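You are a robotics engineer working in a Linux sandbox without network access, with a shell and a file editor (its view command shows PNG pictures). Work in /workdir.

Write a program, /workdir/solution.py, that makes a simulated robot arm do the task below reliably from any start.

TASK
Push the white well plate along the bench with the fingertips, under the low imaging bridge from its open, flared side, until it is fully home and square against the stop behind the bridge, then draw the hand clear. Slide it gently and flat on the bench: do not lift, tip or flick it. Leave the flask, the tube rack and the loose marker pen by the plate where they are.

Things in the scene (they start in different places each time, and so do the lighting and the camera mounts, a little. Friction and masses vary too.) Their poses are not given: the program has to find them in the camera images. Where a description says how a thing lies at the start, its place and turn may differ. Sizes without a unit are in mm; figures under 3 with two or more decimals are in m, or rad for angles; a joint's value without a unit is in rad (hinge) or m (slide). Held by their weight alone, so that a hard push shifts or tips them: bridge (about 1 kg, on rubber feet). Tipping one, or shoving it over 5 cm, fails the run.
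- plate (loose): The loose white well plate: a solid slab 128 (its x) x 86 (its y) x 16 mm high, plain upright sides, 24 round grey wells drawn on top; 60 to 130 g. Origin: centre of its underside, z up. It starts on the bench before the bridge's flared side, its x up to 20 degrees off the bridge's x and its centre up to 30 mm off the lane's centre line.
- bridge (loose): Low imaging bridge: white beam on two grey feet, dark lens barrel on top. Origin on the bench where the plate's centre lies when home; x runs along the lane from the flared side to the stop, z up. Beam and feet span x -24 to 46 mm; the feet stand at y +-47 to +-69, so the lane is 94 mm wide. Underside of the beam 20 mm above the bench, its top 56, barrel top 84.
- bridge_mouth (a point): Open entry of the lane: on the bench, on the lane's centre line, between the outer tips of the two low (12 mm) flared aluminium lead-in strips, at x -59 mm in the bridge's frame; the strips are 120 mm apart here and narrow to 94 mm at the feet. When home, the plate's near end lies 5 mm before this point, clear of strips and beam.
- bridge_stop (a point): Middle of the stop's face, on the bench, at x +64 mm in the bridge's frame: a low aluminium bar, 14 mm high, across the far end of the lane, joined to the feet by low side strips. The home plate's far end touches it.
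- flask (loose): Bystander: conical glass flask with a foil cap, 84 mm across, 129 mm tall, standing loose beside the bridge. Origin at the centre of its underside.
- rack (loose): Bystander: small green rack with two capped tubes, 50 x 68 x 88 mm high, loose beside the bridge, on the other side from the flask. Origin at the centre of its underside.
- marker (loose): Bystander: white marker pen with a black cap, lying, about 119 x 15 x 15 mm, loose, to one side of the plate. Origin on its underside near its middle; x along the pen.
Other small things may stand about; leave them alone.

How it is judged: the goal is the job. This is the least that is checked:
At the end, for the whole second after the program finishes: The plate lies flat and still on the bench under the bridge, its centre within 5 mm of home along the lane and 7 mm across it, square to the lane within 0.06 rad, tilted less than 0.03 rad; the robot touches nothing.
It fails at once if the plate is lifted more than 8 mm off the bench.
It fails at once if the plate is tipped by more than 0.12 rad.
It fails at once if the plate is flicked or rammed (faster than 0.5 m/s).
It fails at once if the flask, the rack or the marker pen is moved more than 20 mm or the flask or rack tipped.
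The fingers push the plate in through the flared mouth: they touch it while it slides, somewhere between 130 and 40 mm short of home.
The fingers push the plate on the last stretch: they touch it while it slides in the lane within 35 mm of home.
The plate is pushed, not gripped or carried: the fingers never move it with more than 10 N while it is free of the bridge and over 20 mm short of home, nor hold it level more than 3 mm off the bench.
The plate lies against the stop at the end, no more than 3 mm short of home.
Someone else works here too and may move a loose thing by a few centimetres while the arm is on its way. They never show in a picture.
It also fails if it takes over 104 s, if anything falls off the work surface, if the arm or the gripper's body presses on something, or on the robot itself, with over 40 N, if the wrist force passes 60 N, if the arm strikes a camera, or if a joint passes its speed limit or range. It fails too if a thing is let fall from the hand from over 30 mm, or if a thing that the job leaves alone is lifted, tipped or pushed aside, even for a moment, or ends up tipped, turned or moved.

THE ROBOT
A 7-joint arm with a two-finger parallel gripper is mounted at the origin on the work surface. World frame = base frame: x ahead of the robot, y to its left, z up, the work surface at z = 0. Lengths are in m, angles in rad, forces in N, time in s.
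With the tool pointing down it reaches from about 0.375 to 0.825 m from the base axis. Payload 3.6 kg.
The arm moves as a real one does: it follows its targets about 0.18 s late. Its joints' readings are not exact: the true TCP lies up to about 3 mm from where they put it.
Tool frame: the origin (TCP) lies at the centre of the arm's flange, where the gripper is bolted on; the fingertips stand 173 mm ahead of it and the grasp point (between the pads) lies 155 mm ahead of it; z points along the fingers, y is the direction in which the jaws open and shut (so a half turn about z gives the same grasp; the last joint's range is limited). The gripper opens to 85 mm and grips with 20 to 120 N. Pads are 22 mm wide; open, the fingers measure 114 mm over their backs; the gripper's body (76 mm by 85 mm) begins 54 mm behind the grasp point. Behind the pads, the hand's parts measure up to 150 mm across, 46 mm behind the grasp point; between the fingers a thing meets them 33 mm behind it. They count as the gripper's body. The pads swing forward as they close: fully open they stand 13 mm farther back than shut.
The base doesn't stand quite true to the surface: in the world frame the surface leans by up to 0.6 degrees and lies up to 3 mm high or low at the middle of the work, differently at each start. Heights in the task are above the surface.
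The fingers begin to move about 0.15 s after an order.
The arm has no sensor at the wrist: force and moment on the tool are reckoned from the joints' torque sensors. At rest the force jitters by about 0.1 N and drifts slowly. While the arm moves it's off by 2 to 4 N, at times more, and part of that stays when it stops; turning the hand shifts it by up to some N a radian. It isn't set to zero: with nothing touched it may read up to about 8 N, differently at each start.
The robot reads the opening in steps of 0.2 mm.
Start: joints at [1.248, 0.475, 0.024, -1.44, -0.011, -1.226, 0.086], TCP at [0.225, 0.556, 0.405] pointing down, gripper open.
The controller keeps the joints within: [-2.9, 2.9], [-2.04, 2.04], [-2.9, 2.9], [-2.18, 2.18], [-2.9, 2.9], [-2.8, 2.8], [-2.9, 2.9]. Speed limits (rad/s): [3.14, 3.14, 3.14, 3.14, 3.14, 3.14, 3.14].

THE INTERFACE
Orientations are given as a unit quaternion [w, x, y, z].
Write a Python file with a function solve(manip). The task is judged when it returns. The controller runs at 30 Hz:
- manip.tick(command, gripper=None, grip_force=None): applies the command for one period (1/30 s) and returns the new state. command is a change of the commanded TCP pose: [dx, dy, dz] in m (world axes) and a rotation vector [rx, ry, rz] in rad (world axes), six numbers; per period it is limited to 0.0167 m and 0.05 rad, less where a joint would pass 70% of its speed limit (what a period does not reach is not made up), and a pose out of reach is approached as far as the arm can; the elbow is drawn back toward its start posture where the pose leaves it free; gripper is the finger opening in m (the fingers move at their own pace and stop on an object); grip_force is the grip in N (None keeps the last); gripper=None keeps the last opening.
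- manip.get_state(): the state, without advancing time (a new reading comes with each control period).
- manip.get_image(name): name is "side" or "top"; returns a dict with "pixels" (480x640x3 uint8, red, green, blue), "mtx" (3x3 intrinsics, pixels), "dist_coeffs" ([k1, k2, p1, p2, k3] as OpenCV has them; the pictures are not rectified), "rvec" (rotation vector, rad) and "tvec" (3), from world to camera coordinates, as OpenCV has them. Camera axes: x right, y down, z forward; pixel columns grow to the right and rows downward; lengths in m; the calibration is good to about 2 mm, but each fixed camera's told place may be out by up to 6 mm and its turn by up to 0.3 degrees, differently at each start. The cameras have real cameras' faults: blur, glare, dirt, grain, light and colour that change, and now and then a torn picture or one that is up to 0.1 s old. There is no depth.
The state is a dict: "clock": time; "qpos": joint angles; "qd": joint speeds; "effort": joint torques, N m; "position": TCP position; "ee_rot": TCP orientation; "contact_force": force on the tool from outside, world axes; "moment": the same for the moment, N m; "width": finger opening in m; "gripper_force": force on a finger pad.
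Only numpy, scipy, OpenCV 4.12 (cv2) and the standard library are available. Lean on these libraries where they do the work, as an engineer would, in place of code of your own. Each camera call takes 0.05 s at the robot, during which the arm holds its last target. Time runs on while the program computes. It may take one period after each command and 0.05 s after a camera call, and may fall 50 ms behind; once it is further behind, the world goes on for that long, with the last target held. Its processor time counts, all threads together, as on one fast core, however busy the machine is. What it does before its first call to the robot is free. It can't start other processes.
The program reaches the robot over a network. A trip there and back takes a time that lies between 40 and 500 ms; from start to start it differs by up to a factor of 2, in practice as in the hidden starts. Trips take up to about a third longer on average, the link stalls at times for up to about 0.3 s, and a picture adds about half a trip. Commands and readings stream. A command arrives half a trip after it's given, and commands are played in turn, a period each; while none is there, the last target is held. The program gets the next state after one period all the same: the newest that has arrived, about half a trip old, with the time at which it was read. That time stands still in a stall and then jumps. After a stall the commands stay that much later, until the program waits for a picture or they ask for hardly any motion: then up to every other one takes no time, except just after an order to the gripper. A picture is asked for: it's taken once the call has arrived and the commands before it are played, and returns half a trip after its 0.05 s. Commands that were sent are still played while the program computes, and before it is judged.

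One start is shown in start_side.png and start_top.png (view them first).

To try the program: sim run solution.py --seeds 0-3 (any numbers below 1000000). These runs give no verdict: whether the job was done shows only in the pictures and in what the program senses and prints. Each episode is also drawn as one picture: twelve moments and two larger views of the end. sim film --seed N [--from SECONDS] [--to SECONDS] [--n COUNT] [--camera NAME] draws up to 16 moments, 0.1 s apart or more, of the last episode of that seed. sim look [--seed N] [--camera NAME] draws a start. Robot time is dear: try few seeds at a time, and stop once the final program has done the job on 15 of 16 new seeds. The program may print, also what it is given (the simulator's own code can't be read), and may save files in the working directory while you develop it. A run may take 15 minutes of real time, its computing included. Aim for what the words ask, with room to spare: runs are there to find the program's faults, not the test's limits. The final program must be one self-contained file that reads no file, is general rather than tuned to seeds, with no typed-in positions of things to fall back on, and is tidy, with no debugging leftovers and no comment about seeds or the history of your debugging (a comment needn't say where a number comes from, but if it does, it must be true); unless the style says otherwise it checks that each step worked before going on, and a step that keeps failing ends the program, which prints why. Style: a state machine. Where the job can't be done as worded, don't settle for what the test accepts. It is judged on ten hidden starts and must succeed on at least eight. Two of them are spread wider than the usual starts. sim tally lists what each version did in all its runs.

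View /workdir/start_side.png

View /workdir/start_top.png

```bash
cd /workdir; ls -la; sim --help; nproc; python3 -V; python3 -c "import cv2,scipy,numpy;print(cv2.__version__,scipy.__version__,numpy.__version__)"
```

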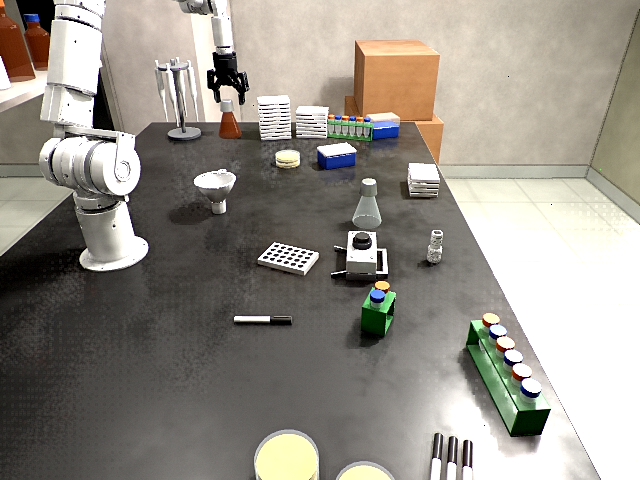

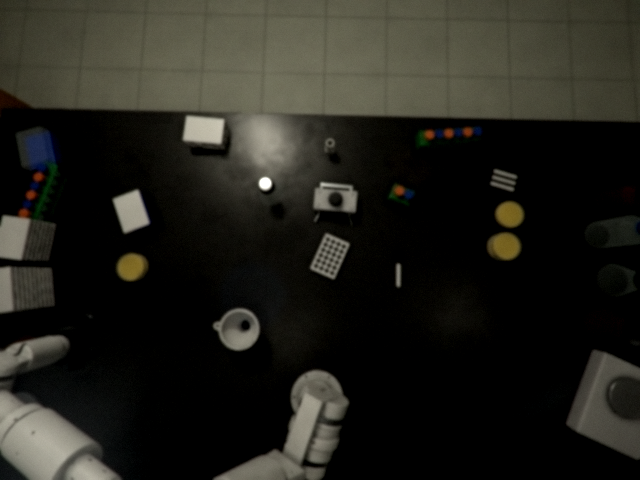

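```text
total 696
drwxr-xr-x  3 agent agent   4096 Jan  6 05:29 .
drwxr-xr-x 23 root  root    4096 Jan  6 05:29 ..
drwxr-xr-x  2 agent agent   4096 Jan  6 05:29 pics
-rw-r--r--  1 agent agent 431762 Jan  1  1970 start_side.png
-rw-r--r--  1 agent agent 266104 Jan  1  1970 start_top.png
usage: sim [-h] {run,look,film,tally} ...

positional arguments:
  {run,look,film,tally}

options:
  -h, --help            show this help message and exit
4
Python 3.13.15
4.12.0 1.16.1 2.3.5
```

```bash
cd /workdir; for c in run look film tally; do sim $c --help; done; ls pics; sim look --seed 1; sim look --seed 2; ls -la pics
python3 -c "
import cv2
a=cv2.imread('start_side.png')[190:350,220:460];b=cv2.imread('start_top.png')[140:300,220:460]
import numpy as np
cv2.imwrite('z.png',cv2.resize(np.vstack([a,b]),None,fx=4,fy=4,interpolation=cv2.INTER_CUBIC))"
```

View /workdir/z.png

```text
usage: sim run [-h] [--seeds SEEDS] [--film] program

positional arguments:
  program

options:
  -h, --help     show this help message and exit
  --seeds SEEDS
  --film
usage: sim look [-h] [--seed SEED] [--camera CAMERA]

options:
  -h, --help       show this help message and exit
  --seed SEED
  --camera CAMERA
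usage: sim film [-h] [--seed SEED] [--from START] [--to STOP] [--n N]
                [--camera CAMERA]

options:
  -h, --help       show this help message and exit
  --seed SEED
  --from START
  --to STOP
  --n N
  --camera CAMERA
usage: sim tally [-h] [program]

positional arguments:
  program

options:
  -h, --help  show this help message and exit
picture: /workdir/pics/look_1.png
picture: /workdir/pics/look_2.png
total 848
drwxr-xr-x 2 agent agent   4096 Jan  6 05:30 .
drwxr-xr-x 3 agent agent   4096 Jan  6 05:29 ..
-rw-r--r-- 1 agent agent 414317 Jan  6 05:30 look_1.png
-rw-r--r-- 1 agent agent 440436 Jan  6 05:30 look_2.png
```

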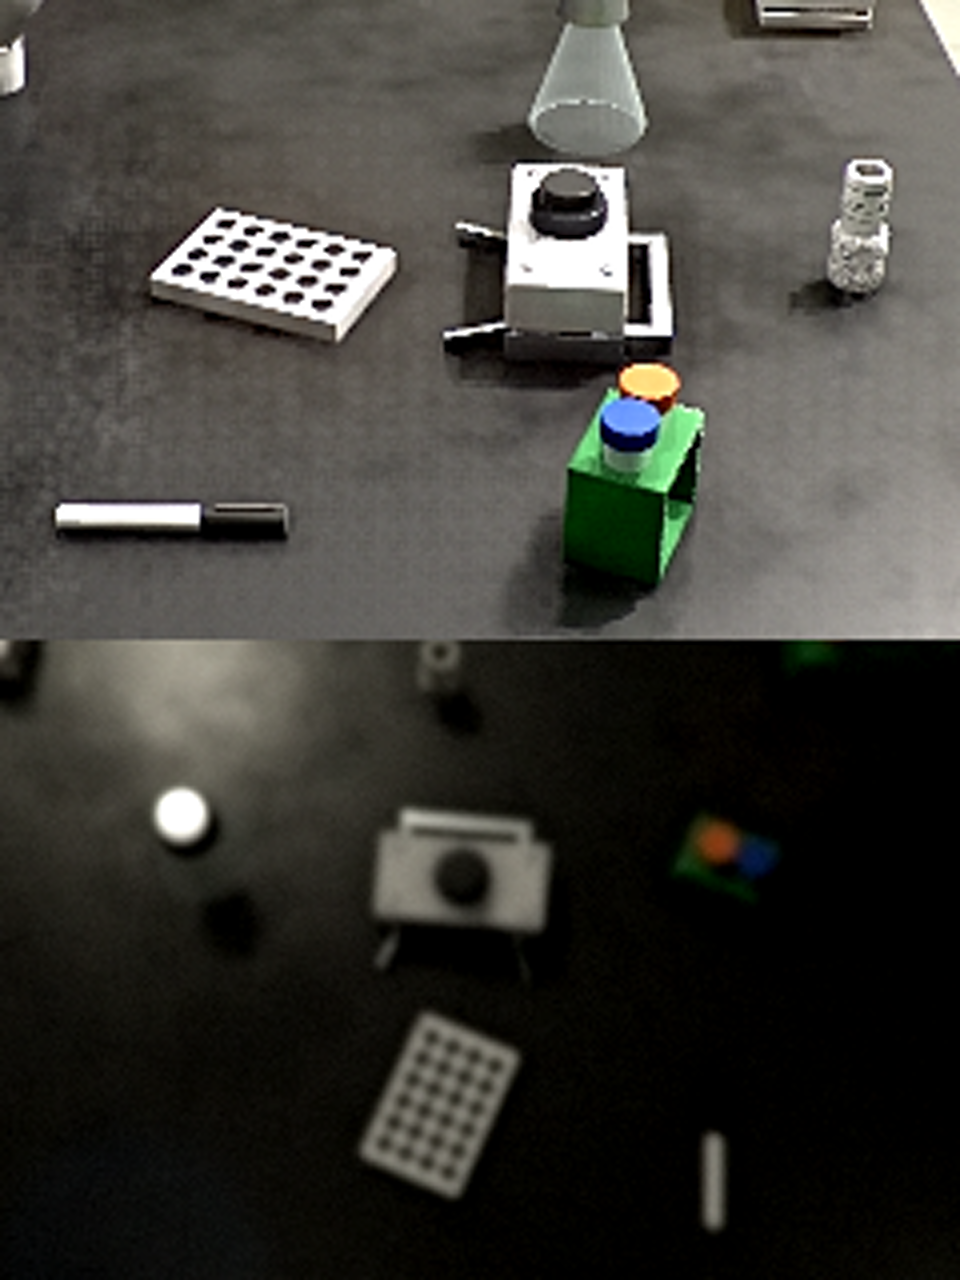

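View /workdir/pics/look_1.png

```bash
cd /workdir; mkdir -p data; cat > cap.py <<'E'
import pickle, time, os, numpy as np
def solve(manip):
    s=manip.get_state(); print(s)
    out=[]
    for k in range(2):
        for n in ("top","side"):
            im=manip.get_image(n); out.append((n,im)); print(n,manip.get_state()["clock"])
    for n,im in out[:2]: print(n,{k:np.round(v,4).tolist() for k,v in im.items() if k!="pixels"})
    i=0
    while os.path.exists(f"/workdir/data/cap{i}.pkl"): i+=1
    pickle.dump((s,out),open(f"/workdir/data/cap{i}.pkl","wb"))
E
time sim run cap.py --seeds 0-1; ls data pics
```

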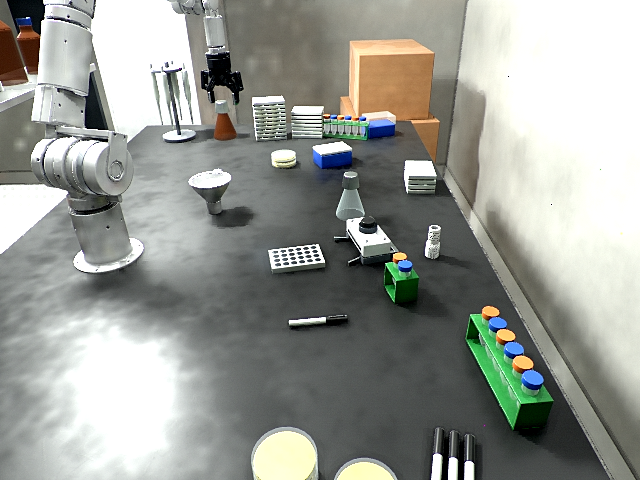

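```text
seed 0: ran (2.53 s)
  peaks (forces smoothed over 0.04 s; joint_speed as a share of its limit): {'wrist_N': 0.01, 'joint_speed': 0.0}
  printed:
    {'clock': 0.0, 'qpos': array([ 1.24648114,  0.47555092,  0.02653076, -1.44377351, -0.0081793 ,
           -1.22399496,  0.08458126]), 'qd': array([-1.29941446e-03, -7.95251315e-04, -9.97050144e-04,  1.35947627e-04,
            5.13334197e-04,  2.18496862e-03,  6.39108762e-05]), 'effort': array([  0.76985232, -49.72190375,  -1.74975226,  13.54533303,
            -0.84184741,  -0.40708374,  -0.08545243]), 'position': array([0.22349979, 0.55620702, 0.40302748]), 'ee_rot': array([-0.00124541,  0.82851251,  0.55996558, -0.00200618]), 'contact_force': array([ 1.77540901,  1.12450075, -1.73759591]), 'moment': array([ 0.13857697, -0.37025106, -0.09816713]), 'gripper_force': 0.0, 'width': 0.08543999999999999}
    top 0.225
    side 0.5333
    top 0.8333
    side 1.15
    top {'mtx': [[351.7333, 0.0, 324.14], [0.0, 351.7333, 235.2067], [0.0, 0.0, 1.0]], 'dist_coeffs': [0.0, 0.0, 0.0, 0.0, 0.0], 'rvec': [2.1496, -2.1658, 0.1269], 'tvec': [-0.0116, 0.5444, 1.1143]}
    side {'mtx': [[457.9667, 0.0, 319.5], [0.0, 457.9667, 239.5], [0.0, 0.0, 1.0]], 'dist_coeffs': [0.0, 0.0, 0.0, 0.0, 0.0], 'rvec': [2.0866, 0.0337, -0.0082], 'tvec': [-0.5451, 0.0159, 1.1812]}
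seed 1: ran (2.34 s)
  peaks (forces smoothed over 0.04 s; joint_speed as a share of its limit): {'wrist_N': 0.23, 'joint_speed': 0.0}
  printed:
    {'clock': 0.0, 'qpos': array([ 1.25131278,  0.47556101,  0.02648646, -1.44382722, -0.0082299 ,
           -1.22613289,  0.08587641]), 'qd': array([ 0.00513693, -0.00057113,  0.00144586,  0.00079369,  0.00092195,
            0.00100094,  0.00065698]), 'effort': array([  0.1275704 , -48.36137571,  -1.82959018,  14.78380366,
            -1.2818125 ,   0.61626129,  -0.10279577]), 'position': array([0.22074222, 0.55696345, 0.40300704]), 'ee_rot': array([-5.19403381e-04,  8.27524671e-01,  5.61421911e-01, -2.84382435e-03]), 'contact_force': array([-0.46461488, -2.70321472, -0.49207388]), 'moment': array([-0.09849469,  0.02978544, -0.10845363]), 'gripper_force': 0.0, 'width': 0.08543999999999999}
    top 0.2
    side 0.45
    top 0.7083
    side 0.975
    top {'mtx': [[351.7333, 0.0, 324.14], [0.0, 351.7333, 235.2067], [0.0, 0.0, 1.0]], 'dist_coeffs': [0.0, 0.0, 0.0, 0.0, 0.0], 'rvec': [2.136, -2.1796, 0.13], 'tvec': [0.01, 0.54, 1.134]}
    side {'mtx': [[457.9667, 0.0, 319.5], [0.0, 457.9667, 239.5], [0.0, 0.0, 1.0]], 'dist_coeffs': [0.0, 0.0, 0.0, 0.0, 0.0], 'rvec': [2.1071, -0.0092, -0.0403], 'tvec': [-0.5424, 0.0404, 1.1779]}
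2 run
data:
cap0.pkl
cap1.pkl

pics:
look_1.png
look_2.png

real	0m7.078s
user	0m0.035s
sys	0m0.008s
```

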